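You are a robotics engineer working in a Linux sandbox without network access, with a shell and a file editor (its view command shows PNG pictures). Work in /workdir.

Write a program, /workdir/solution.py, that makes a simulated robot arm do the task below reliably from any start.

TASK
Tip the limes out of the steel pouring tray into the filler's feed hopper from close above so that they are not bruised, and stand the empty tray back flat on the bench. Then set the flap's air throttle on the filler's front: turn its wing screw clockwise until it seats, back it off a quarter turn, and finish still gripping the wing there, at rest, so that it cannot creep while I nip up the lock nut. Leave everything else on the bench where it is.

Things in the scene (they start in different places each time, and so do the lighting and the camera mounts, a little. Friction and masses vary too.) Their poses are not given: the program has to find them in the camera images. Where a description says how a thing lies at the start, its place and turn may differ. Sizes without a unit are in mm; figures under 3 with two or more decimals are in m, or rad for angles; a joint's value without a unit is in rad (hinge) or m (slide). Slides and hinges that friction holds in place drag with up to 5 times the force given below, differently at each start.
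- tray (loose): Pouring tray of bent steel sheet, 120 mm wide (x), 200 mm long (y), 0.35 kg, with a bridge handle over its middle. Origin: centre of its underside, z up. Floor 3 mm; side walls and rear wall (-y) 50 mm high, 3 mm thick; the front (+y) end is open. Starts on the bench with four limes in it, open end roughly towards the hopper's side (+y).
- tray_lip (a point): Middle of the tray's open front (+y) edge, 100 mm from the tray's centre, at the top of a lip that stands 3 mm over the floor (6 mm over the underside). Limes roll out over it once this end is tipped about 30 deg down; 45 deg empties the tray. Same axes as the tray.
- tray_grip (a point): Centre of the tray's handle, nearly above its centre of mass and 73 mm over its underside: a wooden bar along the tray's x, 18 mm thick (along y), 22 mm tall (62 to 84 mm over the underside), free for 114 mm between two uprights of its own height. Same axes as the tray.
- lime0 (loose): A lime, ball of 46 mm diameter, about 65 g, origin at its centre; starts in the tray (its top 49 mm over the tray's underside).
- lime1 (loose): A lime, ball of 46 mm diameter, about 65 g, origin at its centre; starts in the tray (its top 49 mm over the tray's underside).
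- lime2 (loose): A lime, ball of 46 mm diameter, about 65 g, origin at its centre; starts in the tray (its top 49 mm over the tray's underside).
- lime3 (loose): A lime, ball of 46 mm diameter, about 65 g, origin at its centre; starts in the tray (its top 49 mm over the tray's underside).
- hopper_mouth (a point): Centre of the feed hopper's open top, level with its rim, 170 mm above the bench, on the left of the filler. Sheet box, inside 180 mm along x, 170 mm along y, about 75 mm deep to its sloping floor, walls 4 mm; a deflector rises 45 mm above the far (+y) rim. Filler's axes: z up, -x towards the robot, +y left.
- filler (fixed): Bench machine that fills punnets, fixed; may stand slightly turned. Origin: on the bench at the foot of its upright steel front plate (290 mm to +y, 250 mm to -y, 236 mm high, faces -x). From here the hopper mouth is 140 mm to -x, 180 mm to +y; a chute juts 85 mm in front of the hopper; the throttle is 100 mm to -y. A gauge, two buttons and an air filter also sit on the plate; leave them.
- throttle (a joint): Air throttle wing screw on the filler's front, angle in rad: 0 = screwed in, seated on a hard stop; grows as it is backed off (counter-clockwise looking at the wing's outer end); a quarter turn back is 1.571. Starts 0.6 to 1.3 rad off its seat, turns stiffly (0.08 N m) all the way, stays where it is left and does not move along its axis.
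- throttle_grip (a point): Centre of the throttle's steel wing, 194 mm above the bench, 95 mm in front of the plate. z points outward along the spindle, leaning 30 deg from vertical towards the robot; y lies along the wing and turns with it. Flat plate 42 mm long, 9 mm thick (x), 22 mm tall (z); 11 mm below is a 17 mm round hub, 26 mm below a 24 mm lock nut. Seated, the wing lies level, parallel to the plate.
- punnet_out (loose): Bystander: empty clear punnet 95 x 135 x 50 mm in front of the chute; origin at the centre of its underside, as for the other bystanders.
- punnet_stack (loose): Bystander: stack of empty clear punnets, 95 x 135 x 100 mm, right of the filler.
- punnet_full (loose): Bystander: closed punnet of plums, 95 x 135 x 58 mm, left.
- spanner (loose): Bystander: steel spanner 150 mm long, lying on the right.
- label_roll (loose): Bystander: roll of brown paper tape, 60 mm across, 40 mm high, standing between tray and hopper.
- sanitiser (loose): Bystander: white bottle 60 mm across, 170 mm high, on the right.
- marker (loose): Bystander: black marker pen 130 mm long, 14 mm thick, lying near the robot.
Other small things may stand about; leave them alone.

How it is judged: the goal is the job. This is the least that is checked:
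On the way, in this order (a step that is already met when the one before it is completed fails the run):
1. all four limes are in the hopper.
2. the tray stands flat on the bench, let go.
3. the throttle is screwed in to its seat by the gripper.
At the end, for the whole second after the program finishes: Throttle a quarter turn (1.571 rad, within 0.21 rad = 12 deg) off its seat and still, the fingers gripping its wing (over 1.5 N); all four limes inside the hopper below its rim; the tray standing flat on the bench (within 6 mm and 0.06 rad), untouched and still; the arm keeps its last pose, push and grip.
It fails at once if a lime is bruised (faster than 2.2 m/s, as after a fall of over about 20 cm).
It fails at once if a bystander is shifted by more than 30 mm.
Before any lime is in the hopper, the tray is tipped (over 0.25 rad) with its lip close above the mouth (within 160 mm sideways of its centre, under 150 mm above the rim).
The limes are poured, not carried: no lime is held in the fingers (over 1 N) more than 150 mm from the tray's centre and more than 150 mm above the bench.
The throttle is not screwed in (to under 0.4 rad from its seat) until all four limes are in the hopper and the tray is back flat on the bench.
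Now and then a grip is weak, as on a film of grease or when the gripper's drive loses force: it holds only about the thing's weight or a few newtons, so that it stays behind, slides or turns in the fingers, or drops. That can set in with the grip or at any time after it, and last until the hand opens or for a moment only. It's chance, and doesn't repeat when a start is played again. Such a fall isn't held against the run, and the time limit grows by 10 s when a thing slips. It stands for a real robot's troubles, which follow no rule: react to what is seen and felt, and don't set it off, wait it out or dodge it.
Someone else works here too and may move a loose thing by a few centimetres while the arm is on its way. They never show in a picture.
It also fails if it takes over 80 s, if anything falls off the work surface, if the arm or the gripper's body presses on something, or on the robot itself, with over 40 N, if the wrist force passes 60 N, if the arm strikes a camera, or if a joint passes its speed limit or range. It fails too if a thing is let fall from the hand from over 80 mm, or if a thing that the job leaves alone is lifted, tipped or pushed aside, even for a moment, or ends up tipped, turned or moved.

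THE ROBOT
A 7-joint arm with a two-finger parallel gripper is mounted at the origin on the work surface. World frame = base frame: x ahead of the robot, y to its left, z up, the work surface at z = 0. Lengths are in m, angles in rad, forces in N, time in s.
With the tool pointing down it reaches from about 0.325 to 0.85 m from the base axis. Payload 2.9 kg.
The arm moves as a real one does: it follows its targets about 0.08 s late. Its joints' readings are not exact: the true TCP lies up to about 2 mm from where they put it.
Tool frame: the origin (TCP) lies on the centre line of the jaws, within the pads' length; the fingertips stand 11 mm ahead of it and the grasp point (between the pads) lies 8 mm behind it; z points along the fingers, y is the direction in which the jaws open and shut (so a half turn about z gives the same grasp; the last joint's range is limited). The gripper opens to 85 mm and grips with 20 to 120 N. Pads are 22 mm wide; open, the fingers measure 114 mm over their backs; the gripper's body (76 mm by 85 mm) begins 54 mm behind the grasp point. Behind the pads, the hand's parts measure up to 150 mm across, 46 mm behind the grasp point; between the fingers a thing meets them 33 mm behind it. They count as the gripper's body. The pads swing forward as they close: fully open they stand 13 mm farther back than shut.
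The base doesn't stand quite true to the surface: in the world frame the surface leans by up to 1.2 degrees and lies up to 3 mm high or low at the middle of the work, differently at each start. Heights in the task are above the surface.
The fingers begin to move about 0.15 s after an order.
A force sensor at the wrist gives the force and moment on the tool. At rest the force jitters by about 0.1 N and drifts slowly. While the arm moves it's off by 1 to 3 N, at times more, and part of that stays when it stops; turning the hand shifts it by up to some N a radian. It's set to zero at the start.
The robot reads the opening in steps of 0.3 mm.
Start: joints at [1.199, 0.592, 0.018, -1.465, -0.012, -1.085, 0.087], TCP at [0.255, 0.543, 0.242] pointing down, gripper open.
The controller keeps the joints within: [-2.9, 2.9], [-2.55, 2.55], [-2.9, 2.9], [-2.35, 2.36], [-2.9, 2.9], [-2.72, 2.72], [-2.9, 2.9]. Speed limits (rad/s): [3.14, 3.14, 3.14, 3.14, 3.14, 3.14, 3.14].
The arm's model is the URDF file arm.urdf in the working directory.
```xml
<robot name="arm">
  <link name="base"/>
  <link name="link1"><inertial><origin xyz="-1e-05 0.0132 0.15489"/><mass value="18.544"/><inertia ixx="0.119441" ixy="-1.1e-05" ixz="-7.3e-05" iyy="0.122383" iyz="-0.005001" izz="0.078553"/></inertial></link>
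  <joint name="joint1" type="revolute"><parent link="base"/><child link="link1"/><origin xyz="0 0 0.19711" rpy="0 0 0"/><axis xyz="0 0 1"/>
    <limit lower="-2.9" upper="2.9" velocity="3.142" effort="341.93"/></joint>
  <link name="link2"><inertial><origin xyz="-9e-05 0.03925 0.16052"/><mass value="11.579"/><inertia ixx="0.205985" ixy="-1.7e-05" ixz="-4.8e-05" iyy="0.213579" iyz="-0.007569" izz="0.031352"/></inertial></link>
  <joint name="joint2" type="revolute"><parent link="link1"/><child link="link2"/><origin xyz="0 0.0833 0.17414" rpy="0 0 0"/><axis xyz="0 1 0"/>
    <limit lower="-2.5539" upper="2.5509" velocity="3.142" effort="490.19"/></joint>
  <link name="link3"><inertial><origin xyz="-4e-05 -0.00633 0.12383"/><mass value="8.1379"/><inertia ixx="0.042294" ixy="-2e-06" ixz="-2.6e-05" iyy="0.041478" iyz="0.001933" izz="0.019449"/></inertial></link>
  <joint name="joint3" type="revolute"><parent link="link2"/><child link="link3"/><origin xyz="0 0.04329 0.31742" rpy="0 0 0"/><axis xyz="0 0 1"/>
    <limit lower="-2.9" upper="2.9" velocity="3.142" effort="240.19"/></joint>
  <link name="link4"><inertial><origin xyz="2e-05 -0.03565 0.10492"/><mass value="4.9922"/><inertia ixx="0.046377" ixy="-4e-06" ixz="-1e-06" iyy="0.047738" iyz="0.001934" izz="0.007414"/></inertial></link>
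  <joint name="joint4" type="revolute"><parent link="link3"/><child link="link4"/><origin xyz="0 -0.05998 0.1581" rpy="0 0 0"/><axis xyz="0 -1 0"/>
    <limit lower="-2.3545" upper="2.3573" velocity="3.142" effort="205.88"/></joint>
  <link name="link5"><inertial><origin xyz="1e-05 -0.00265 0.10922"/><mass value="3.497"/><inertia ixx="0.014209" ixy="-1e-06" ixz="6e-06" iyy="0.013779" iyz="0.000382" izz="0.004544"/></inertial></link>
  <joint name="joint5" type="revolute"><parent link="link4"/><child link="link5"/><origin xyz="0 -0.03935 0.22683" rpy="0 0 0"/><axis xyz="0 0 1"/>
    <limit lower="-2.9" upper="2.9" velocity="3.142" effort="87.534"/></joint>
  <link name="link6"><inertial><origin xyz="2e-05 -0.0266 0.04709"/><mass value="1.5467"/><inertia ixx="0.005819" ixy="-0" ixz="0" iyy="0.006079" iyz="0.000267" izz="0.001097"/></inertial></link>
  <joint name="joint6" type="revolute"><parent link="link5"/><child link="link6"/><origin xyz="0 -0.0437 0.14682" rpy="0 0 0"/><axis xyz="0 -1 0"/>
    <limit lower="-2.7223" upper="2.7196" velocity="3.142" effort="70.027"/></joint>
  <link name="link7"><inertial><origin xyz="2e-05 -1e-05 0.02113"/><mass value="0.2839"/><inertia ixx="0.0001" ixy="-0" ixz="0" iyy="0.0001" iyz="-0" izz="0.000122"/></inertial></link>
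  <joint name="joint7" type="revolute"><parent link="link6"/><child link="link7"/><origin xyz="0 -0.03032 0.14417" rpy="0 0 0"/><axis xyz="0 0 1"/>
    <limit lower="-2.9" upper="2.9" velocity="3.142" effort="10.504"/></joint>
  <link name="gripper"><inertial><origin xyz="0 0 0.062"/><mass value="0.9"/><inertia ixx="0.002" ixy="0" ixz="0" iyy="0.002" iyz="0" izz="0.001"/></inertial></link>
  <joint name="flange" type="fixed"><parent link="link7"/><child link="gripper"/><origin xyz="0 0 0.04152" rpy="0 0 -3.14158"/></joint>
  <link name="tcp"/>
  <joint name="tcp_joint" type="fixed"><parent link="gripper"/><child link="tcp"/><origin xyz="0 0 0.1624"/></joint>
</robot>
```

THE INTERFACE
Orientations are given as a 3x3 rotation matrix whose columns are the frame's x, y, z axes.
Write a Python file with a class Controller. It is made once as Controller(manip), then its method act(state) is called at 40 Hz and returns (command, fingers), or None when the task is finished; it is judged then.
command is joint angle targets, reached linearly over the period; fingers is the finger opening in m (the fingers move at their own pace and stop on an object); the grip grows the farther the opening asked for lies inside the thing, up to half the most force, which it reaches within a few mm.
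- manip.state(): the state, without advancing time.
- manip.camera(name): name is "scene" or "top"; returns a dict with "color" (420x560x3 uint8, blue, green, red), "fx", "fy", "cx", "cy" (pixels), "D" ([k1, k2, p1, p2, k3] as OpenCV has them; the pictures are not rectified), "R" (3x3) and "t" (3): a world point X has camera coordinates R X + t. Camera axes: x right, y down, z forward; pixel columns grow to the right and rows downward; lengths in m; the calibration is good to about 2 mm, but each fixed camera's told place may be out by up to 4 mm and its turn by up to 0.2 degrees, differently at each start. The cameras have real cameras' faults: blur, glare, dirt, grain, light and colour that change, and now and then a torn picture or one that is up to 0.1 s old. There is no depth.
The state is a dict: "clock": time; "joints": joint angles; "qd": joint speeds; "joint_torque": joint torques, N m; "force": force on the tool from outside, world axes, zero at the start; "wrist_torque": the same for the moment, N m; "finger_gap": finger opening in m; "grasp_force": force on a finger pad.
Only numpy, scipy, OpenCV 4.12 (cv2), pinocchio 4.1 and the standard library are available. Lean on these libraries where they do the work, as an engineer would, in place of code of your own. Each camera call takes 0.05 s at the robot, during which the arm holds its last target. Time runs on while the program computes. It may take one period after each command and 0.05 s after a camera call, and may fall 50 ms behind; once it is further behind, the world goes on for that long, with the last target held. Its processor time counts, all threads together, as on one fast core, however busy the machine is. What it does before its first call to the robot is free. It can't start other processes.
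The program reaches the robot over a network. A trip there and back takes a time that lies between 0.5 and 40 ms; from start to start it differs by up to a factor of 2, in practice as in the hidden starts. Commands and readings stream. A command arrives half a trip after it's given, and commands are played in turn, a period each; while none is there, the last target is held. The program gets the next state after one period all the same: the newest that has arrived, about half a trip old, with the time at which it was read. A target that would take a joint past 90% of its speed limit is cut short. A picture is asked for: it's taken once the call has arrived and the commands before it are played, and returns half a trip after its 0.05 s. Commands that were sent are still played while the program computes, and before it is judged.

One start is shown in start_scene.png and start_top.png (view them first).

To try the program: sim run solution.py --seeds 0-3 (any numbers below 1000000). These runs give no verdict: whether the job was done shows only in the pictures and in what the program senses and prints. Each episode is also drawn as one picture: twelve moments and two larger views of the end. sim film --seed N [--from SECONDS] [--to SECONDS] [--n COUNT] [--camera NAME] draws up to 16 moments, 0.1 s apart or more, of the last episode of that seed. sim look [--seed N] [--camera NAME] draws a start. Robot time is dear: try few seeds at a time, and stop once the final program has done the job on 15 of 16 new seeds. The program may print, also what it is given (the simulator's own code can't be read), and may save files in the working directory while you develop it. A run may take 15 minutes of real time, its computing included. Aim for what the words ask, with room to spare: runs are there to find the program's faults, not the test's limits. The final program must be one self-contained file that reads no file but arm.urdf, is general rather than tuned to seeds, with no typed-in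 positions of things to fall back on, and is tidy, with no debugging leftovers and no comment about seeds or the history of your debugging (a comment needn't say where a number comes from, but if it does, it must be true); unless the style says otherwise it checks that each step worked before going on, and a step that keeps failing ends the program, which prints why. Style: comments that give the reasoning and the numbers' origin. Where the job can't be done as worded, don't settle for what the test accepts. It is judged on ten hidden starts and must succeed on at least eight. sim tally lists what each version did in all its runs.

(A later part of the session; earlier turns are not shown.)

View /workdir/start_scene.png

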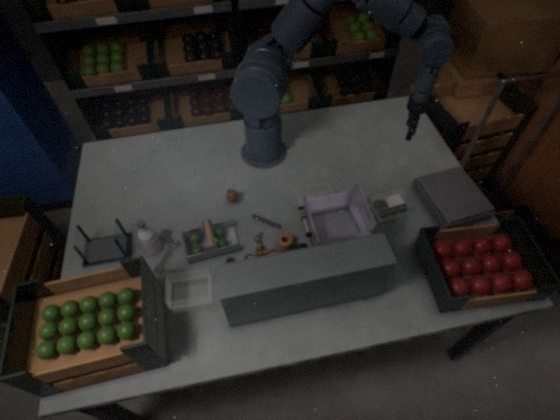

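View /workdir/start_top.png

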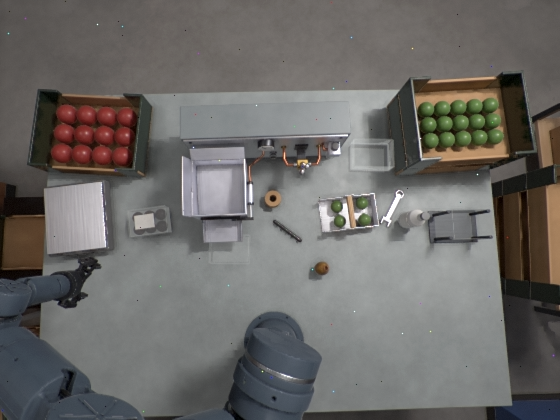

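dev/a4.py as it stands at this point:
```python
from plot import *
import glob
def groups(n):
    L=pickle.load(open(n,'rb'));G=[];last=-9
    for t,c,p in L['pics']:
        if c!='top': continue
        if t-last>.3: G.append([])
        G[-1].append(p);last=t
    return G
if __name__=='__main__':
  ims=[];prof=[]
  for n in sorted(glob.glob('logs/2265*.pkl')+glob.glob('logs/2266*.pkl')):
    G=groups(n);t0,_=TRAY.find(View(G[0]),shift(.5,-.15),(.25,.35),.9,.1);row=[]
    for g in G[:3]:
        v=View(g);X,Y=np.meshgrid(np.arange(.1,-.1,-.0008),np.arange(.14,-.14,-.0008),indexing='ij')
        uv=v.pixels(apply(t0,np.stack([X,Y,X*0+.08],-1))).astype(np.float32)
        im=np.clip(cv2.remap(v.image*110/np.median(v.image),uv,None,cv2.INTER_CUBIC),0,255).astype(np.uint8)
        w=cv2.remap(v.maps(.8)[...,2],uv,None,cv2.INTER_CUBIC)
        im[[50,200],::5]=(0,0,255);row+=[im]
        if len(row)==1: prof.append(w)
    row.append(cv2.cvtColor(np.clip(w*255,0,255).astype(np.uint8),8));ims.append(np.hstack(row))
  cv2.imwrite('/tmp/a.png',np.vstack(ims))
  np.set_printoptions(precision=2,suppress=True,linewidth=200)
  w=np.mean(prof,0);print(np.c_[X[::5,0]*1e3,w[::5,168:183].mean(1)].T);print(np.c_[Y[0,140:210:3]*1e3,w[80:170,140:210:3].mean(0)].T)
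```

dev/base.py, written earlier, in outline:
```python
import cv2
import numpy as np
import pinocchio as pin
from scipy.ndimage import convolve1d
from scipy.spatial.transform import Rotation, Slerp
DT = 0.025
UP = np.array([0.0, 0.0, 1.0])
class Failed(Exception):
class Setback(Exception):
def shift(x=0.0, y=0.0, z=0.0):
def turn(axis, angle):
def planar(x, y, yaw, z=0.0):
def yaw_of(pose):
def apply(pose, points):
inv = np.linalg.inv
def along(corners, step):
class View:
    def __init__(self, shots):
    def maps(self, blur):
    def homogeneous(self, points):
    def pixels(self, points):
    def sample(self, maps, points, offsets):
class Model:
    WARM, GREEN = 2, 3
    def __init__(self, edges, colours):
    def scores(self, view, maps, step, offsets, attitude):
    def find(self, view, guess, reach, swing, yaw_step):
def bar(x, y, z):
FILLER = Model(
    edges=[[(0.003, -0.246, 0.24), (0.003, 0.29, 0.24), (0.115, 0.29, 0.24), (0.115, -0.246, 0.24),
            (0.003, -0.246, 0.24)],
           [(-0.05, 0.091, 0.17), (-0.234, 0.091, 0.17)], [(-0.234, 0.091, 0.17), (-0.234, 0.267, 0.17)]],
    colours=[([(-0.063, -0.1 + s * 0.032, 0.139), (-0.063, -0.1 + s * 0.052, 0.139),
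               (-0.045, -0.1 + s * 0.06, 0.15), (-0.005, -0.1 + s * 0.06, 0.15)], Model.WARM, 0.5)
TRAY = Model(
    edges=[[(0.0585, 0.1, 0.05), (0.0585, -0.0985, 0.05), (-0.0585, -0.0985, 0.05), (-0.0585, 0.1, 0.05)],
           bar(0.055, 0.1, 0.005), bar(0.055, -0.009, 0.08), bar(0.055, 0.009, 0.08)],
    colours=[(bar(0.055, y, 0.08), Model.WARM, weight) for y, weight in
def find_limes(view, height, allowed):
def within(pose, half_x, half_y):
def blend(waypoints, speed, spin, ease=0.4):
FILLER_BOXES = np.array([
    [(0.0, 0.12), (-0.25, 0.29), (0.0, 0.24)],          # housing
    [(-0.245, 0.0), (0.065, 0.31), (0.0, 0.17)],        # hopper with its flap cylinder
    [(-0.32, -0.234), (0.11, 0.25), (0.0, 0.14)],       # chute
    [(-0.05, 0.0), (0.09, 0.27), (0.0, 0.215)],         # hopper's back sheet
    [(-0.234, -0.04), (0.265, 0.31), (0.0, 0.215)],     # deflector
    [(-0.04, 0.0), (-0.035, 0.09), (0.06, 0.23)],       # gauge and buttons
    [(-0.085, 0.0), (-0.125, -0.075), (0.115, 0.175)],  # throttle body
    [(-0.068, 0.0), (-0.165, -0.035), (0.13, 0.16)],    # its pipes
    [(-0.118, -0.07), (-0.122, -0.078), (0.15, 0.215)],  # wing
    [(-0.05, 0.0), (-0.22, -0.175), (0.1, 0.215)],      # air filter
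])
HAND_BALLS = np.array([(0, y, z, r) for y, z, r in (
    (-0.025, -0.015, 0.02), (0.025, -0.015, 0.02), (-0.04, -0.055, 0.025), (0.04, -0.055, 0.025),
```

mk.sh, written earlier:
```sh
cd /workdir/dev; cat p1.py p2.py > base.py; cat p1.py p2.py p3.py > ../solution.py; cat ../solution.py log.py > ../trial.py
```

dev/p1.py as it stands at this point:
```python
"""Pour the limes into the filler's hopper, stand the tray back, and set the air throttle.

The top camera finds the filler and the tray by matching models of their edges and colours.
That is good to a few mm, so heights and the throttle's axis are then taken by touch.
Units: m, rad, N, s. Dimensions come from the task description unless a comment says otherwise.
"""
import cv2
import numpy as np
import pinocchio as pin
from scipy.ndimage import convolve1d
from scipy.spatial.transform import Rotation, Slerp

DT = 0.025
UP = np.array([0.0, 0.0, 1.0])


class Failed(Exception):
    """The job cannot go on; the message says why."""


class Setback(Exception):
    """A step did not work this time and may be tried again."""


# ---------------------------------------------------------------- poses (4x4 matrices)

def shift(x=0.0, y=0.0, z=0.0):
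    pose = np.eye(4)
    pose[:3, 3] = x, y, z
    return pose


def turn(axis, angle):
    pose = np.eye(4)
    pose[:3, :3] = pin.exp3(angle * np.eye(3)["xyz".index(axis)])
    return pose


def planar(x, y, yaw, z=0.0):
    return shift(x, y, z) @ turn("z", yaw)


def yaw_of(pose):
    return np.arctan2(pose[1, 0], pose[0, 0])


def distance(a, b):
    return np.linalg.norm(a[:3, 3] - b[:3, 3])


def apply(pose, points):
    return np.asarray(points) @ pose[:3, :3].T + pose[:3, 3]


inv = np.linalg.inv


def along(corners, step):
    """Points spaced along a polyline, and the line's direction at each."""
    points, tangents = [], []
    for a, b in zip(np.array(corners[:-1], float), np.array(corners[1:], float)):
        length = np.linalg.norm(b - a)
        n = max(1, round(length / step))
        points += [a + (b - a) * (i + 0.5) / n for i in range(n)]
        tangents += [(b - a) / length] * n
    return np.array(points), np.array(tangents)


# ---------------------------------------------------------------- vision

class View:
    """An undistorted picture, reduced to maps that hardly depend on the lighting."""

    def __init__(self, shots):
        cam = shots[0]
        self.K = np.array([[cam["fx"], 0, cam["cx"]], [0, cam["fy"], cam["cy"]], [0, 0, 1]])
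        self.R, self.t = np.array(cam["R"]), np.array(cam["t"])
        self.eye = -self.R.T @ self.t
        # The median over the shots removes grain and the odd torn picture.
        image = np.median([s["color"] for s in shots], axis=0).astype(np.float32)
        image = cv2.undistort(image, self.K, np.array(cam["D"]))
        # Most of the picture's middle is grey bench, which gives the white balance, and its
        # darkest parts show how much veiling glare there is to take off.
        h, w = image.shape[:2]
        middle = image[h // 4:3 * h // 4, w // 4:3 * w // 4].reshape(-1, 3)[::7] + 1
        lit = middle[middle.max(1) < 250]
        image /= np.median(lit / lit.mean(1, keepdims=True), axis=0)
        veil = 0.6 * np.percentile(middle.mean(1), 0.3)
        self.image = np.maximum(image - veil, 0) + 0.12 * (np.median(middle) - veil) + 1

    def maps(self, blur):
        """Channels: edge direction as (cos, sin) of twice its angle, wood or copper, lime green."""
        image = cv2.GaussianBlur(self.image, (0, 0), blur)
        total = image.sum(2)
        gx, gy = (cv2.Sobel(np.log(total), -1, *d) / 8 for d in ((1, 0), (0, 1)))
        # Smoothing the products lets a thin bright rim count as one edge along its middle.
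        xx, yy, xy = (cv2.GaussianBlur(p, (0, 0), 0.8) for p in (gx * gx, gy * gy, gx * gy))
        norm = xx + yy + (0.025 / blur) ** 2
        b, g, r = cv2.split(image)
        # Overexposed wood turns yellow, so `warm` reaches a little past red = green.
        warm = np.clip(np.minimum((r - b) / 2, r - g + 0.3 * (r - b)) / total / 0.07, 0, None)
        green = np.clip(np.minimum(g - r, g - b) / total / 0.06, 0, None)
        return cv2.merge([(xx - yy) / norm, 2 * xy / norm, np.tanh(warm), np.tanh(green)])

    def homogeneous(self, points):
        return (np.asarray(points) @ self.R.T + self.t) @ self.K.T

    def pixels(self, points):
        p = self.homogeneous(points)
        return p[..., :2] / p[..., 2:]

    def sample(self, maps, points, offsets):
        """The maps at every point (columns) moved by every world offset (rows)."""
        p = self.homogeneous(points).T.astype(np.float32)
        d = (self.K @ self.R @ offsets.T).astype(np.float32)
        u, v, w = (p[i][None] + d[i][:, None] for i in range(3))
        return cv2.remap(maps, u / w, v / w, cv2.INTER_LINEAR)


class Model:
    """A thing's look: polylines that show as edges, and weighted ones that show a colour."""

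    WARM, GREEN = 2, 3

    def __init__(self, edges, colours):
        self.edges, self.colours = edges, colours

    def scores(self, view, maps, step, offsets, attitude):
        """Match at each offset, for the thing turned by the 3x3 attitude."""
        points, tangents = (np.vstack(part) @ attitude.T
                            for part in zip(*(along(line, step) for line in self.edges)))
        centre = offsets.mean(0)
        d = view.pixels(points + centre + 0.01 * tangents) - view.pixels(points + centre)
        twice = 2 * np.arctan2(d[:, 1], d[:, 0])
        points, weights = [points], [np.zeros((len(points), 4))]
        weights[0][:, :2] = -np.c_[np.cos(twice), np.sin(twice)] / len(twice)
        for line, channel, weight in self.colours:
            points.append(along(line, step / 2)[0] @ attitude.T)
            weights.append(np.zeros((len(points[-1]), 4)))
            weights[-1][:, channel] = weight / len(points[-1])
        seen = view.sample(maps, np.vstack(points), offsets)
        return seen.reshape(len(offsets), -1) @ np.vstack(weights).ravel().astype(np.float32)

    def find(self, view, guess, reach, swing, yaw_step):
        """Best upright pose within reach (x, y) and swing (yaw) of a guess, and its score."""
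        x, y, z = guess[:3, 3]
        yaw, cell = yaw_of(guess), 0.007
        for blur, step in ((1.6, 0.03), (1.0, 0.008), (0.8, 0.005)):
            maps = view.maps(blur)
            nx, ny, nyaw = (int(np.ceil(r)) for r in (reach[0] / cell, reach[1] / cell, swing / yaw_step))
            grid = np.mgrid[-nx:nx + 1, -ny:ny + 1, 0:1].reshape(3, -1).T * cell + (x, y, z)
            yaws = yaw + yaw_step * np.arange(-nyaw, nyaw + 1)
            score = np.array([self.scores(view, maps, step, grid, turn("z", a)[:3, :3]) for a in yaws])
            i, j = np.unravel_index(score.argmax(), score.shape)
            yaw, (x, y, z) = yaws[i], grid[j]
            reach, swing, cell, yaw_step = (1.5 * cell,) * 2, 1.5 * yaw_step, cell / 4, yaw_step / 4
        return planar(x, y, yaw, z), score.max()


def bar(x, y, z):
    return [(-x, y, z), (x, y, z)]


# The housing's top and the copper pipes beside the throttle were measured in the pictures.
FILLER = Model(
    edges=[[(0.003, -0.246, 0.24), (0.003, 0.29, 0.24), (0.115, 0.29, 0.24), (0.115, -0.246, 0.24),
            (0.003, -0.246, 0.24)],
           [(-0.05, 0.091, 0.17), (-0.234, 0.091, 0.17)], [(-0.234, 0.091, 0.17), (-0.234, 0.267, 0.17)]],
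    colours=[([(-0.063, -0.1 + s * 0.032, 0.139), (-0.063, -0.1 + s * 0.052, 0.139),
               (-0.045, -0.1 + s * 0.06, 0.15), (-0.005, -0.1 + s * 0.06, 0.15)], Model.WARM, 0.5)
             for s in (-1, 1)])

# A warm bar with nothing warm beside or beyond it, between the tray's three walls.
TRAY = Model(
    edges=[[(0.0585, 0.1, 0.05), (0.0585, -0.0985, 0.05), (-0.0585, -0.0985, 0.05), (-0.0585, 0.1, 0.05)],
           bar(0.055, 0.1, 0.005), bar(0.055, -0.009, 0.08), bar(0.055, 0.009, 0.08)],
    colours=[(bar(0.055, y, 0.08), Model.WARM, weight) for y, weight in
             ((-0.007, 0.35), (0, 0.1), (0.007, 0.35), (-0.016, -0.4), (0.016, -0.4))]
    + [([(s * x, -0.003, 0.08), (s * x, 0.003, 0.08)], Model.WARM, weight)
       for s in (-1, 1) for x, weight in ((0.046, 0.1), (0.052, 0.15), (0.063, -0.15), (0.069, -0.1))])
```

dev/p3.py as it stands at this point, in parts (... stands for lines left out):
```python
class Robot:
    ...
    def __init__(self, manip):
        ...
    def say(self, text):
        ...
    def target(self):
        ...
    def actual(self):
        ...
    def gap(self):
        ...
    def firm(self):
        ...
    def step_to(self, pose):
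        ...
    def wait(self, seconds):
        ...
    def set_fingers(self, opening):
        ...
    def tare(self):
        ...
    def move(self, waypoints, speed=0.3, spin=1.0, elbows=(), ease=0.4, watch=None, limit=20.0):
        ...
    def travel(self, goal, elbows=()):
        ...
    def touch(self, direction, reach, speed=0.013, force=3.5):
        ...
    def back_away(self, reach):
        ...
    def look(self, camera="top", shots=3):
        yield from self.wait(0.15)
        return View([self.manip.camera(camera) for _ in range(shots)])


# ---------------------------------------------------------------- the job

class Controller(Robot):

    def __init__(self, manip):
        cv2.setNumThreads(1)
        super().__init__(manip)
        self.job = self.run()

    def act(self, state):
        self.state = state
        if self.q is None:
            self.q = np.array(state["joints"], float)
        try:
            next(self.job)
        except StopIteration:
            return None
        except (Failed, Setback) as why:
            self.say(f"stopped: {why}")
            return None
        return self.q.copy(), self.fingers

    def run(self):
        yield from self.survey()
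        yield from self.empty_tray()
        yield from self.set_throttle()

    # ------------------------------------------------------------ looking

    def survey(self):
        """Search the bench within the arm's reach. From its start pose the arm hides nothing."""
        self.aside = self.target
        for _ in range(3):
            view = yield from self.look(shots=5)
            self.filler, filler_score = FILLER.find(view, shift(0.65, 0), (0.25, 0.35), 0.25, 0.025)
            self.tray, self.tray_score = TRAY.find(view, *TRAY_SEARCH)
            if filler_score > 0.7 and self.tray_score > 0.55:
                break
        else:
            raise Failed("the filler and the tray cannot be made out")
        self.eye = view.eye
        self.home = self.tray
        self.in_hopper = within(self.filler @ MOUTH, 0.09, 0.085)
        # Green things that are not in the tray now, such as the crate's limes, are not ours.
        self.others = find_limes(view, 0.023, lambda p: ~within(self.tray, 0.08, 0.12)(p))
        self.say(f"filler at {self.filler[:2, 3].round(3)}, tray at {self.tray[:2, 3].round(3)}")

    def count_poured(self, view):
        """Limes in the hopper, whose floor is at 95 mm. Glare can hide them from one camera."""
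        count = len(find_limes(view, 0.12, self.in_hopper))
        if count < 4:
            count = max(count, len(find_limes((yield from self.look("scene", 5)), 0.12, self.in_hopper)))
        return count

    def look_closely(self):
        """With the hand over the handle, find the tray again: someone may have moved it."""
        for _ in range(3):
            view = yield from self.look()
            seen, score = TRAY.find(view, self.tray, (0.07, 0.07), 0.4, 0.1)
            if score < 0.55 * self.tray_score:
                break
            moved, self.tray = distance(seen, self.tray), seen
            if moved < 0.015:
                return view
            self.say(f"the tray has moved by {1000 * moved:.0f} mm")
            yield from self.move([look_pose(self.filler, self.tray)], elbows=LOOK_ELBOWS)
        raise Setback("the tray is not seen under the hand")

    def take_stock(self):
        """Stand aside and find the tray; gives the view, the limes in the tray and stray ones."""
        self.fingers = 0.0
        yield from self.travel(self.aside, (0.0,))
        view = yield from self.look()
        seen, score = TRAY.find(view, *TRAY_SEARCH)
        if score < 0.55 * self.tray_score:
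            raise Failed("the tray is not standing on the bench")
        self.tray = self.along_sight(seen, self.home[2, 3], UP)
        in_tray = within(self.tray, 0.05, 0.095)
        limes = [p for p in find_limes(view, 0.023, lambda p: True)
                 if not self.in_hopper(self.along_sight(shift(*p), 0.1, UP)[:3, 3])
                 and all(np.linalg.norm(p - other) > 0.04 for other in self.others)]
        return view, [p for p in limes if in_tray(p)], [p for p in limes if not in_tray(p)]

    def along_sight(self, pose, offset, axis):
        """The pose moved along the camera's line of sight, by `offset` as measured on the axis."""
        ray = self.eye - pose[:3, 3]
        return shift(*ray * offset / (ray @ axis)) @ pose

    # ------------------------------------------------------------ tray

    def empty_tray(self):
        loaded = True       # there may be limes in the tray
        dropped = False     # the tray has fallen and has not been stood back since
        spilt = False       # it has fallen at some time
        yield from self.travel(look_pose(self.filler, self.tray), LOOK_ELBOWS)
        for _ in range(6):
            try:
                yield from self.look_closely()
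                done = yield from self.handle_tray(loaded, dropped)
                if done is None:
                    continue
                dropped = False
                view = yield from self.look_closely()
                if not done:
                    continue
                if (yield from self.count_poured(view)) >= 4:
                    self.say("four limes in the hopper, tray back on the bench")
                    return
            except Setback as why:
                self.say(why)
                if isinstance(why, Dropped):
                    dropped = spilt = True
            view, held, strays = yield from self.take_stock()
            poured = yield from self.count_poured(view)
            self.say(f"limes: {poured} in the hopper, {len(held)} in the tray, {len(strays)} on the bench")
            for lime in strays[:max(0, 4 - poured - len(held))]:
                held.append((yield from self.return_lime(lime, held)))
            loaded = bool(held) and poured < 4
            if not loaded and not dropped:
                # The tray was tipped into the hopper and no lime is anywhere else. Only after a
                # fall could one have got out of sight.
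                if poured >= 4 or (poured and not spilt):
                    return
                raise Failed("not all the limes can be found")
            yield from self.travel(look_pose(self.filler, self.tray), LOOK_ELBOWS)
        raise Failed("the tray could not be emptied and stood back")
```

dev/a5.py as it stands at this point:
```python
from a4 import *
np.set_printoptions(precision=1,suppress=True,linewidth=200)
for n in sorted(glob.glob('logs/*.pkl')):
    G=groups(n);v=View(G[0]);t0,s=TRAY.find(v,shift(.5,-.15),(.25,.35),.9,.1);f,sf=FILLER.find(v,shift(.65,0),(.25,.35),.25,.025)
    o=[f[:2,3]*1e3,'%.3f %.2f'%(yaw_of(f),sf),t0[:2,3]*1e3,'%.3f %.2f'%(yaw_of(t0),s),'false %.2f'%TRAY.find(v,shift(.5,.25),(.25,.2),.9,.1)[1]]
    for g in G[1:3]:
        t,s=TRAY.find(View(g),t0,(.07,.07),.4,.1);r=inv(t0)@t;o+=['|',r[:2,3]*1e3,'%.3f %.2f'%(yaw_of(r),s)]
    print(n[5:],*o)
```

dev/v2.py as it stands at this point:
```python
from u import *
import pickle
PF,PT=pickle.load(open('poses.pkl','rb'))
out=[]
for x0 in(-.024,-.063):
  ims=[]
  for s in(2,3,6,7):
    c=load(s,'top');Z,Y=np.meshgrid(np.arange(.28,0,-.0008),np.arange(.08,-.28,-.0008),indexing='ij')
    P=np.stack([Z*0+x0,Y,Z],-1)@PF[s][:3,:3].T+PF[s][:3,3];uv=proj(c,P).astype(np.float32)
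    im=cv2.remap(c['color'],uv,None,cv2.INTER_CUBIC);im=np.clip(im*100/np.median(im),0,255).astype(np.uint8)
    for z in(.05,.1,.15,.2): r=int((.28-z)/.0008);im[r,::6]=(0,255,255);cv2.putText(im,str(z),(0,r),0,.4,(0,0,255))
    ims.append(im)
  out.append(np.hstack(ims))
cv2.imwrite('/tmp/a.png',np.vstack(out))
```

```bash
cd /workdir/dev; python3 - <<'E'
s=open('p1.py').read()
s=s.replace("from scipy.ndimage import convolve1d\n","from scipy.ndimage import convolve1d, gaussian_filter1d, maximum_filter1d\nfrom scipy.spatial.distance import cdist\n")
s+='''# Where to search, as (middle, reach, swing, yaw step): the bench in front of the robot, for a
# filler that faces it and a tray that opens roughly to +y.
FILLER_SEARCH = (shift(0.65, 0), (0.25, 0.35), 0.25, 0.025)
TRAY_SEARCH = (shift(0.47, -0.13), (0.27, 0.37), 1.0, 0.1)
'''
open('p1.py','w').write(s)
s=open('p3.py').read()
s=s[:s.index("class Controller")]+'''class Controller(Robot):

    def __init__(self, manip):
        cv2.setNumThreads(1)
        super().__init__(manip)
        self.loaded = True      # the tray may hold limes
        self.standing = True    # the tray is known to stand flat on the bench
        self.tipped = False     # it has been tipped into the hopper
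        self.dropped = False    # it has left the fingers unbidden, so limes may have strayed
        self.job = self.run()

    def act(self, state):
        self.state = state
        if self.q is None:
            self.q = np.array(state["joints"], float)
        try:
            next(self.job)
        except StopIteration:
            return None
        except (Failed, Setback) as why:
            self.say(f"stopped: {why}")
            return None
        return self.q.copy(), self.fingers

    def run(self):
        yield from self.survey()
        yield from self.empty_tray()
        self.say("the limes are poured and the tray is back on the bench")
        yield from self.set_throttle()

    # ------------------------------------------------------------ looking

    def survey(self):
        """Find everything from the start pose, in which the arm hides nothing."""
        self.aside = self.target
        for _ in range(3):
            view = yield from self.look(shots=5)
            self.filler, filler_score = FILLER.find(view, *FILLER_SEARCH)
            self.tray, self.tray_score = TRAY.find(view, *TRAY_SEARCH)
            # True matches score about 1.3, and still about 0.8 in a washed-out picture.
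            if filler_score > 0.7 and self.tray_score > 0.55:
                break
        else:
            raise Failed("the filler and the tray cannot be made out")
        self.eye = view.eye
        self.home = self.tray
        self.in_hopper = within(self.filler @ MOUTH, 0.09, 0.085)
        # Green things that are not in the tray now, such as the crate's limes, are not ours.
        self.others = find_limes(view, 0.023, lambda p: ~within(self.tray, 0.08, 0.12)(p))
        self.say(f"filler at {self.filler[:2, 3].round(3)}, tray at {self.tray[:2, 3].round(3)}")

    def along_sight(self, pose, offset, axis=UP):
        """The pose moved along the camera's line of sight, by `offset` as measured on the axis."""
        ray = self.eye - pose[:3, 3]
        return shift(*ray * offset / (ray @ axis)) @ pose

    def count_poured(self, view):
        """Limes in the hopper, whose floor is 95 mm up. Glare can hide them from one camera."""
        count = len(find_limes(view, 0.12, self.in_hopper))
        if count < 4:
            other = yield from self.look("scene", 5)
            count = max(count, len(find_limes(other, 0.12, self.in_hopper)))
        return count

    def look_closely(self):
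        """With the hand over the handle, find the tray again: someone may have moved it."""
        for _ in range(3):
            view = yield from self.look()
            seen, score = TRAY.find(view, self.tray, (0.07, 0.07), 0.4, 0.1)
            if score < 0.5 * self.tray_score:
                break
            moved, self.tray = distance(seen, self.tray), seen
            if moved < 0.015:
                return view
            self.say(f"the tray is {1000 * moved:.0f} mm from where it was")
            yield from self.move([look_pose(self.filler, self.tray)], elbows=LOOK_ELBOWS)
        raise Setback("the tray is not seen under the hand")

    def take_stock(self):
        """Stand aside, find the tray and the limes, and put strays back. True if all is done."""
        self.fingers = 0.0
        yield from self.travel(self.aside, (0.0,))
        view = yield from self.look()
        seen, score = TRAY.find(view, *TRAY_SEARCH)
        if score < 0.55 * self.tray_score:
            raise Failed("the tray is not to be seen upright on the bench")
        self.tray = self.along_sight(seen, self.home[2, 3])
        poured = yield from self.count_poured(view)
        limes = [p for p in find_limes(view, 0.023, lambda p: True)
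                 if not self.in_hopper(self.along_sight(shift(*p), 0.1)[:3, 3])
                 and all(np.linalg.norm(p - other) > 0.04 for other in self.others)]
        in_tray = within(self.tray, 0.05, 0.1)
        held = [p for p in limes if in_tray(p)]
        strays = [p for p in limes if not in_tray(p)][:max(0, 4 - poured - len(held))]
        self.say(f"limes seen: {poured} in the hopper, {len(held)} in the tray, {len(strays)} astray")
        self.loaded = poured < 4 and bool(held or strays or not self.tipped)
        # After a clean pour, a lime that is nowhere else is in the hopper, even if glare hides it.
        if poured < 4 and not self.loaded and self.dropped:
            raise Failed("not all the limes can be found")
        while strays:
            yield from self.return_lime(strays.pop(), strays, held)
        return self.standing and not self.loaded

    # ------------------------------------------------------------ tray

    def empty_tray(self):
        for attempt in range(5):
            try:
                if attempt and (yield from self.take_stock()):
                    return
                yield from self.travel(look_pose(self.filler, self.tray), LOOK_ELBOWS)
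                yield from self.look_closely()
                yield from self.handle_tray()
                view = yield from self.look_closely()
                if self.standing and (yield from self.count_poured(view)) >= 4:
                    return
            except Setback as why:
                self.say(why)
                if self.fingers == 0 and self.gap > 0.012 and self.target[2, 3] > 0.11:
                    raise Failed("the load is caught on something, too high up to let it go")
                yield from self.set_fingers(max(0.05, self.gap + 0.008))
                yield from self.back_away(0.06)
        raise Failed("the tray could not be emptied and stood back")

    def handle_tray(self):
        """Take the tray, pour if it holds limes, and stand it back where it came from."""
        lean = choose_lean(self.filler, self.tray, self.home)
        hold = at_handle(GRIP_HEIGHT, lean)
        yield from self.feel_handle(lean)
        if self.standing:
            self.home = self.tray
        elif abs(self.tray[2, 3] - self.home[2, 3]) < 0.003:
            self.standing = True    # its handle is at the height it had on the bench
        if self.loaded or not self.standing:
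            out, back = (plan_carry(self.filler, place, hold) for place in (self.tray, self.home))
            yield from self.set_fingers(0.05)
            yield from self.move([out[0]], 0.06, limit=12)
            yield from self.set_fingers(0.0)
            self.check_grip()
            self.standing = False
            yield from self.carry(out if self.loaded else out[:6])
            way = list(back[5:2:-1])
            if self.loaded:
                way = (yield from self.pour(hold)) + [back[6]] + way
            self.standing = yield from self.set_down(way, back)
            self.tray = self.home
            yield from self.set_fingers(0.05)
            yield from self.move([self.tray @ at_handle(0.12, lean)], 0.15, ease=0.25)
        self.fingers = 0.0
        yield from self.move([look_pose(self.filler, self.tray)], elbows=LOOK_ELBOWS)

    def feel_handle(self, lean):
        """Touch the handle with the shut fingers: the bench may be several mm high or low."""
        hold = at_handle(GRIP_HEIGHT, lean)
        whole = blend([*plan_carry(self.filler, self.tray, hold), *(pour_path(self.filler) @ hold)], 1, 3, 0.1)
        elbow = max((0.4, 0.0, -0.4, -0.8, -1.2), key=lambda e: min(0.2, self.kin.comfort(self.q, whole, e)))
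        above = 0.016 if self.standing else 0.04    # a fallen tray may lie on something
        yield from self.move([self.tray @ at_handle(HANDLE_TOP + above, lean)], 0.15, 0.8, (elbow,))
        met = yield from self.touch(self.target[:3, 2], above + 0.016)
        if met is None:
            raise Setback("the handle is not where it was seen")
        self.tray = self.along_sight(self.tray, (met - self.tray @ at_handle(HANDLE_TOP, lean))[2, 3])
        yield from self.move([self.tray @ at_handle(HANDLE_TOP + 0.008, lean)], 0.1, ease=0.15)

    def check_held(self):
        if self.gap < 0.012:        # the bar is 18 mm thick
            self.dropped = True
            raise Setback("the tray is not in the fingers")

    def check_grip(self):
        self.check_held()
        if self.gap > 0.021 or not self.firm:
            raise Setback("the grip on the tray is weak or askew")

    def carry(self, route):
        """Follow the route; if the grip weakens or the tray snags, take it back and set it down."""
        trail = []

        def watch():
            trail.append(self.target)
            self.check_grip()

        try:
            yield from self.move(route[1:], 0.25, 0.9, watch=watch)
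        except Setback:
            self.check_held()
            self.standing = yield from self.set_down(trail[::-3], route)
            raise

    def pour(self, hold):
        """Tip the tray; gives the way back to level.

        At 0.9 rad/s it is tipped about 0.4 rad before the limes have rolled to the lip.
        """
        poses = list(pour_path(self.filler) @ hold)
        yield from self.move(poses, 0.3, 0.9, watch=self.check_held)
        yield from self.wait(0.5)
        self.tipped = True
        return poses[::-1]

    def set_down(self, way, route):
        """Take the tray along the way and onto the route's start. True if it is felt to stand there."""
        # Slow for the last 35 mm: that is more than the tray can have slid down in the fingers.
        above = shift(z=0.022) @ route[2]
        way = [pose for pose in way if pose[2, 3] > above[2, 3]]
        if way:
            yield from self.move(way + [above], 0.3, 1.5, watch=self.check_held)
        try:
            yield from self.move([route[2], route[1]], 0.04, ease=0.2, watch=self.check_held, limit=9)
        except Setback:
            self.check_held()
            self.say("the tray touched down early")
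            return False
        met = yield from self.touch(-UP, 0.022, force=4.5)
        self.check_held()
        return met is not None and abs(met[2, 3] - route[0][2, 3]) < 0.004

    def return_lime(self, lime, strays, held):
        """Put a spilt lime back into the tray, keeping it low, to be poured with the others."""
        near = np.vstack([apply(self.tray, TRAY_BALLS[:, :3]), *(p + 0.02 * UP for p in strays)])

        def room(pose):
            hand = cdist(apply(pose, HAND_BALLS[:, :3]), near).min(1) - HAND_BALLS[:, 3]
            return min(0.03, hand.min(), clearance(self.filler, [pose, shift(z=0.1) @ pose], HAND_BALLS))

        centre = self.along_sight(shift(*lime), self.home[2, 3] - 0.003)
        pick = max((centre @ turn("z", yaw) @ DOWN for yaw in (0, -0.4, 0.4, -0.8, 0.8, -1.2, 1.2, -1.57)), key=room)
        # Into the rear half, which has walls all round, unless that is full.
        rear = sum(apply(inv(self.tray), p)[1] < 0 for p in held)
        place = self.tray @ shift(0, -0.06 if rear < 2 else 0.06, 0.034) @ turn("z", -np.pi / 2) @ DOWN
        across = [shift(z=0.12 - pose[2, 3]) @ pose for pose in (pick, place)]     # over the handle
        if room(pick) < 0 or clearance(self.filler, blend(across + [place], 1, 4, 0.1), HAND_BALLS) < 0:
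            raise Failed("a spilt lime lies where the hand cannot fetch it")

        def check():
            if not 0.035 < self.gap < 0.052:
                raise Setback("the lime is not in the fingers")

        self.fingers = 0.068
        yield from self.travel(shift(z=0.06) @ pick, (0.0, -0.6, -1.2))
        yield from self.move([pick], 0.06, limit=10)
        yield from self.set_fingers(0.04)
        yield from self.move(across + [shift(z=0.045) @ place], 0.25, 1.5, watch=check)
        try:
            yield from self.move([place], 0.05, ease=0.2, limit=5)
        except Setback:
            pass    # it rests on the other limes
        yield from self.set_fingers(0.058)
        yield from self.back_away(0.09)
        held.append(place[:3, 3])

    # ------------------------------------------------------------ throttle

    def set_throttle(self):
        self.angle = 0.95       # the middle of its starting range; the closing pads square it up
        yield from self.find_wing()
        seat = None
        for _ in range(5):
            try:
                yield from self.grip_wing()
                if seat is None:
                    seat = yield from self.seat_wing()
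                yield from self.back_off(seat)
                return
            except Setback as why:
                self.say(why)
                yield from self.set_fingers(0.04)
                self.angle = max(self.angle, 0.1)
                yield from self.move([self.wing @ at_wing(self.angle, WING_DEPTH)], 0.05, ease=0.2)
        raise Failed("the throttle could not be set")

    def find_wing(self):
        """Feel for the wing's top, then put the open fingers on both sides of it."""
        seen = self.filler @ WING
        across = (seen @ turn("z", self.angle))[:3, 0]
        yield from self.travel(seen @ at_wing(self.angle, 0.06), (WING_ELBOW,))
        for aside in (0, 0.013, -0.013):
            self.wing = shift(*aside * across) @ seen
            try:
                self.fingers = 0.005    # as wide a feeler as the 9 mm wing cannot pass between
                yield from self.move([self.wing @ at_wing(self.angle, WING_TOP + 0.015)], 0.1, ease=0.25)
                met = yield from self.touch(-seen[:3, 2], 0.029)
                if met is None:
                    raise Setback("the wing is not where it was seen")
                out = (inv(self.wing) @ met)[2, 3] - TIPS - WING_TOP
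                self.wing = self.along_sight(self.wing, out, seen[:3, 2])
                yield from self.move([self.wing @ at_wing(self.angle, WING_TOP + 0.007)], 0.1, ease=0.15)
                yield from self.set_fingers(0.055)
                yield from self.move([self.wing @ at_wing(self.angle, WING_DEPTH)], 0.05, limit=12)
                return
            except Setback as why:
                self.say(why)
                yield from self.back_away(0.035)
        raise Failed("the wing cannot be found")

    def comply(self):
        """One period at the wing, giving way to the force. Gives the moment about the spindle.

        The hand is never quite on the spindle's axis, so it has to drift as it turns. The arm
        yields about 4 N/mm and answers 0.15 s late, which 2 N per mm/s keeps stable. The target
        is also drawn to where the hand really is, or it would wind up against joint friction.
        """
        axes = self.wing[:3, :3]
        force = (self.state["force"] - self.zero[:3]) @ axes
        lag = (self.actual - self.target)[:3, 3] @ axes
        speed = force / (1500, 1500, 4000) + lag / 0.6
        self.wing = self.wing @ shift(*np.clip(speed, -0.012, 0.012) * DT)
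        self.step_to(self.wing @ at_wing(self.angle, WING_DEPTH))
        yield
        if np.linalg.norm(force) > 42:
            raise Setback("the hand binds on the wing")
        return (self.state["wrist_torque"] - self.zero[3:]) @ axes[:, 2]

    def check_wing(self):
        """A gap of just the wing's 9 mm shows that it lies square in the jaws and turns with them."""
        if self.gap < 0.005:
            raise Setback("the wing is not in the fingers")
        if self.gap > 0.0105 or not self.firm:
            raise Setback("the grip on the wing is weak or askew")

    def hand_angle(self):
        return yaw_of(inv(self.wing) @ self.actual) + np.pi / 2

    def grip_wing(self):
        """Close slowly, so that the hand can centre itself on the wing."""
        self.zero = yield from self.tare()
        for self.fingers in np.r_[np.arange(0.04, 0, -0.016 * DT), np.zeros(16)]:
            yield from self.comply()
        self.check_wing()

    def seat_wing(self):
        """Turn clockwise until the moment rises clear of the screw's drag; gives the seat's angle."""
        moments = []
        while self.angle > -0.25:
            # The seat is expected at 0, where the wing is parallel to the plate.
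            self.angle -= (0.45 if self.angle > 0.15 else 0.15) * DT
            moment = yield from self.comply()
            self.check_wing()
            if self.angle > 0.15:
                moments.append(moment)
                if moment > 1.2:
                    raise Setback("the screw jams before its seat")
                continue
            drag = np.median(moments[-20:]) if len(moments) >= 20 else 0.4      # 0.4 N m at most
            if moment > drag + 0.35:
                # Hand and screw wind up by about 0.04 rad per N m, as measured against the seat.
                seat = self.hand_angle() + 0.04 * moment
                self.say(f"seated at {seat:.3f} rad with {moment:.2f} N m, after a drag of {drag:.2f} N m")
                yield from self.wait(0.2)
                return seat
        raise Setback("no seat was felt")

    def back_off(self, seat):
        """Turn back a quarter, let the load on the wing die away, and come to rest gripping it."""
        goal = seat + np.pi / 2 + 0.01      # the drag's wind-up comes out again below
        while abs(goal - self.angle) > 1e-6:
            self.angle += np.clip(goal - self.angle, -0.45 * DT, 0.45 * DT)
            yield from self.comply()
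            self.check_wing()
        for _ in range(round(1.2 / DT)):
            self.angle += 0.08 * DT * (yield from self.comply())
            self.check_wing()
        yield from self.wait(0.4)
        self.check_wing()
        opened = self.hand_angle() - seat
        if abs(opened - np.pi / 2) > 0.06:
            raise Setback(f"the wing stands at {opened:.2f} rad")
        self.say(f"done: throttle {opened:.3f} rad off its seat, gripped with {self.state['grasp_force']:.0f} N")
'''
s=s.replace("which 2 N per mm/s keeps","which 1.5 N per mm/s keeps")
open('p3.py','w').write(s)
E
sh mk.sh; cd ..; python3 dev/a5.py; cat > dev/a8.py <<'E'
from a4 import *
for n in sorted(glob.glob('logs/*.pkl')):
    G=groups(n);v=View(G[0]);t0,s=TRAY.find(v,*TRAY_SEARCH);f,sf=FILLER.find(v,*FILLER_SEARCH);H=within(f@MOUTH,.09,.085)
    print(n,'tray',len(find_limes(v,.023,within(t0,.05,.1))),'others',len(find_limes(v,.023,lambda p:~within(t0,.08,.12)(p))),'hopper',[len(find_limes(View(g),.12,H)) for g in G])
E
python3 dev/a8.py; cd dev; python3 - <<'E'
from base import *
import pickle
PF,PT=pickle.load(open('poses.pkl','rb'));np.set_printoptions(precision=2,suppress=True)
for s,(f,t) in enumerate(zip(PF,PT)):
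    l=choose_lean(f,t);h=at_handle(GRIP_HEIGHT,l);r=plan_carry(f,t,h);P=blend(r,.25,.9)
    print(s,l,r[3][:3,3]-r[0][:3,3],r[4][:3,3]-r[3][:3,3],'%.0f %.0f %.0f'%(clearance(f,P@inv(h),TRAY_BALLS)*1e3,clearance(f,P,HAND_BALLS)*1e3,1e3*clearance(f,[shift(z=z)@look_pose(f,t) for z in(0,.05,.1)],HAND_BALLS)))
E
```

```text
226168_8674.pkl [618.5  38.1] 0.012 1.57 [ 416.9 -291.3] -0.381 1.40 false 0.38 | [3.  0.7] -0.013 0.77 | [4.9 9. ] 0.019 0.31
226168_8676.pkl [703.4 109.8] -0.025 1.59 [ 449.7 -191.6] 0.125 1.42 false 0.56 | [0. 0.] -0.000 1.23 | [ 0.4 -0.5] -0.013 1.04
226535_11595.pkl [714.8  79.2] 0.012 1.66 [ 352.6 -298.3] -0.275 1.34 false 0.45 | [-1.3 -1.7] -0.031 1.23 | [-2.5 -2.5] -0.013 1.27
226535_11596.pkl [589.2  92.8] 0.114 1.58 [ 520.1 -124.6] 0.137 1.40 false 0.38 | [4.8 2.4] -0.012 0.95 | [-13.1  10.6] 0.019 1.07
226535_11598.pkl [722.6 -24.1] 0.022 1.70 [ 358.7 -297. ] -0.481 1.30 false 0.41 | [0.4 0.2] 0.013 1.18 | [1.3 3.2] 0.025 1.17
226611_15007.pkl [653.9  51.2] 0.073 1.51 [ 475.1 -266.8] -0.169 1.46 false 0.52 | [-0.4 -0.5] -0.000 1.26 | [ 2.3 -3.2] -0.006 1.22
226616_15411.pkl [555.1 142.2] -0.109 1.44 [ 379.7 -265.9] -0.650 0.85 false 0.39 | [-1.   4.2] 0.044 0.61 | [2.6 9.6] 0.044 0.56
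226619_15678.pkl [583.5  86.6] 0.050 1.56 [ 440.5 -246.2] -0.125 1.35 false 0.66 | [ 0.1 -0.4] 0.013 1.18 | [2.1 1.1] -0.006 1.11
226675_18194.pkl [554.2 123.8] -0.022 1.45 [ 455.8 -283.4] 0.025 1.42 false 0.63 | [ 1.3 -0. ] -0.006 1.30 | [ 0.8 -2.6] 0.056 1.23
logs/226168_8674.pkl tray 4 others 35 hopper [2, 1, 4]
logs/226168_8676.pkl tray 4 others 33 hopper [0, 0, 4]
logs/226535_11595.pkl tray 4 others 26 hopper [0, 0, 4]
logs/226535_11596.pkl tray 5 others 59 hopper [9, 5, 6]
logs/226535_11598.pkl tray 4 others 34 hopper [0, 0, 4]
logs/226611_15007.pkl tray 4 others 42 hopper [4, 3, 5]
logs/226616_15411.pkl tray 4 others 14 hopper [0, 0, 4]
logs/226619_15678.pkl tray 4 others 28 hopper [0, 0, 4]
logs/226675_18194.pkl tray 4 others 25 hopper [0, 0, 4]
0 0.15 [0.   0.   0.05] [-0.04  0.01  0.04] 12 33 56
1 0.4 [-0.04 -0.02  0.05] [-0.08 -0.01  0.04] 6 23 33
2 0.15 [0.   0.   0.12] [0. 0. 0.] 19 90 259
3 0.15 [0.   0.   0.12] [0. 0. 0.] 18 90 326
4 0.15 [-0.04 -0.02  0.09] [-0.04  0.    0.  ] 12 35 51
5 0.15 [0.  0.  0.2] [-0.04 -0.    0.  ] 19 90 161
6 0.15 [-0.    0.    0.12] [0. 0. 0.] 18 89 200
7 0.15 [-0.    0.    0.12] [0. 0. 0.] 19 76 167
8 0.15 [0.  0.  0.2] [-0.04 -0.    0.  ] 18 90 148
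9 0.15 [-0.    0.    0.12] [0. 0. 0.] 19 70 128
10 0.15 [0.  0.  0.2] [-0.11 -0.01  0.  ] 17 73 111
11 0.15 [0.  0.  0.2] [-0.11  0.01  0.  ] 19 90 181
12 0.15 [-0.    0.    0.12] [0. 0. 0.] 19 73 102
13 0.15 [0.  0.  0.2] [-0.04 -0.    0.  ] 16 90 131
14 0.15 [-0.    0.    0.12] [0. 0. 0.] 19 79 173
15 0.15 [-0.    0.    0.09] [-0.08 -0.    0.  ] 15 55 75
16 0.15 [-0.   0.   0.2] [-0.08  0.    0.  ] 15 88 161
17 0.15 [0.   0.   0.12] [0. 0. 0.] 19 89 222
18 0.15 [0.   0.   0.12] [0. 0. 0.] 14 67 86
19 0.15 [0.   0.   0.12] [0. 0. 0.] 19 86 273
20 0.15 [-0.   0.   0.2] [-0.08  0.    0.  ] 19 73 100
21 0.15 [0.   0.   0.05] [-0.08  0.    0.04] 15 68 100
22 0.15 [-0.    0.    0.12] [0. 0. 0.] 19 88 168
23 0.15 [-0.   0.   0.2] [-0.04  0.    0.  ] 19 89 118
24 0.15 [0.  0.  0.2] [-0.04  0.    0.  ] 19 90 125
25 0.15 [-0.04 -0.02  0.09] [-0.04  0.    0.  ] 19 64 89
26 0.15 [0.  0.  0.2] [-0.04 -0.    0.  ] 19 90 184
27 0.15 [0.  0.  0.2] [-0.11  0.01  0.  ] 13 90 176
28 0.15 [-0.    0.    0.12] [0. 0. 0.] 19 88 123
29 0.15 [0.   0.   0.05] [-0.08  0.    0.04] 15 39 62
30 0.15 [0.  0.  0.2] [-0.04 -0.    0.  ] 19 90 120
31 0.15 [-0.    0.    0.12] [0. 0. 0.] 19 90 188
```

```bash
cd /workdir; sed -i 's|green = np.clip(np.minimum(g - r, g - b) / total / 0.06, 0, None)|green = np.clip(np.minimum(g - r, (g - b) / 2 - (g - r) / 4) / total / 0.04, 0, None)|; s|        # Overexposed wood turns yellow, so `warm` reaches a little past red = green.|        # Overexposed wood turns yellow, so `warm` reaches a little past red = green. Limes are\n        # yellow-green, which tells them from steel under a blue-green light.|' dev/p1.py; sh dev/mk.sh; cat > dev/a9.py <<'E'
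from a4 import *
cols=[]
for n in sorted(glob.glob(sys.argv[1])):
    G=groups(n);f,sf=FILLER.find(View(G[0]),*FILLER_SEARCH);H=within(f@MOUTH,.09,.085);row=[];o=[]
    L=pickle.load(open(n,'rb'));sc=[p for t,c,p in L['pics'] if c=='scene'][:5]
    for g in(G[0],G[-1],sc or G[-1]):
        v=View(g);X,Y=np.meshgrid(np.arange(.11,-.11,-.0012),np.arange(.11,-.11,-.0012),indexing='ij')
        uv=v.pixels(apply(f@MOUTH,np.stack([X,Y,X*0-.05],-1))).astype(np.float32)
        im=np.clip(cv2.remap(v.image*100/np.median(v.image),uv,None,cv2.INTER_CUBIC),0,255).astype(np.uint8)
        w=cv2.remap(v.maps(.8)[...,3],uv,None,cv2.INTER_LINEAR);l=find_limes(v,.12,H);o.append((len(l),round(float(np.percentile(w,99)),2)))
        for p in l: p=apply(inv(f@MOUTH),p);cv2.circle(im,(int((.11-p[1])/.0012),int((.11-p[0])/.0012)),19,(0,0,255))
        row+=[im,cv2.cvtColor(np.clip(w*255,0,255).astype(np.uint8),8)]
    print(n,o);cols.append(np.vstack(row))
cv2.imwrite('/tmp/a.png',np.hstack(cols))
E
python3 dev/a9.py 'logs/*.pkl'; python3 dev/a8.py
```

View /tmp/a.png

```text
logs/226168_8674.pkl [(0, 0.13), (4, 0.81), (4, 0.81)]
logs/226168_8676.pkl [(0, 0.0), (4, 0.95), (4, 0.95)]
logs/226535_11595.pkl [(0, 0.03), (4, 0.94), (4, 0.94)]
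logs/226535_11596.pkl [(6, 0.22), (4, 0.73), (4, 0.73)]
logs/226535_11598.pkl [(0, 0.02), (4, 0.95), (4, 0.95)]
logs/226611_15007.pkl [(0, 0.1), (4, 0.93), (4, 0.93)]
logs/226616_15411.pkl [(0, 0.0), (4, 0.78), (4, 0.78)]
logs/226619_15678.pkl [(0, 0.03), (4, 0.78), (4, 0.78)]
logs/226675_18194.pkl [(0, 0.0), (4, 0.95), (4, 0.95)]
logs/226168_8674.pkl tray 4 others 31 hopper [0, 0, 4]
logs/226168_8676.pkl tray 4 others 31 hopper [0, 0, 4]
logs/226535_11595.pkl tray 4 others 29 hopper [0, 0, 4]
logs/226535_11596.pkl tray 4 others 44 hopper [6, 0, 4]
logs/226535_11598.pkl tray 4 others 33 hopper [0, 0, 4]
logs/226611_15007.pkl tray 4 others 31 hopper [0, 0, 4]
logs/226616_15411.pkl tray 4 others 14 hopper [0, 0, 4]
logs/226619_15678.pkl tray 4 others 18 hopper [0, 0, 4]
logs/226675_18194.pkl tray 4 others 18 hopper [0, 0, 4]
```

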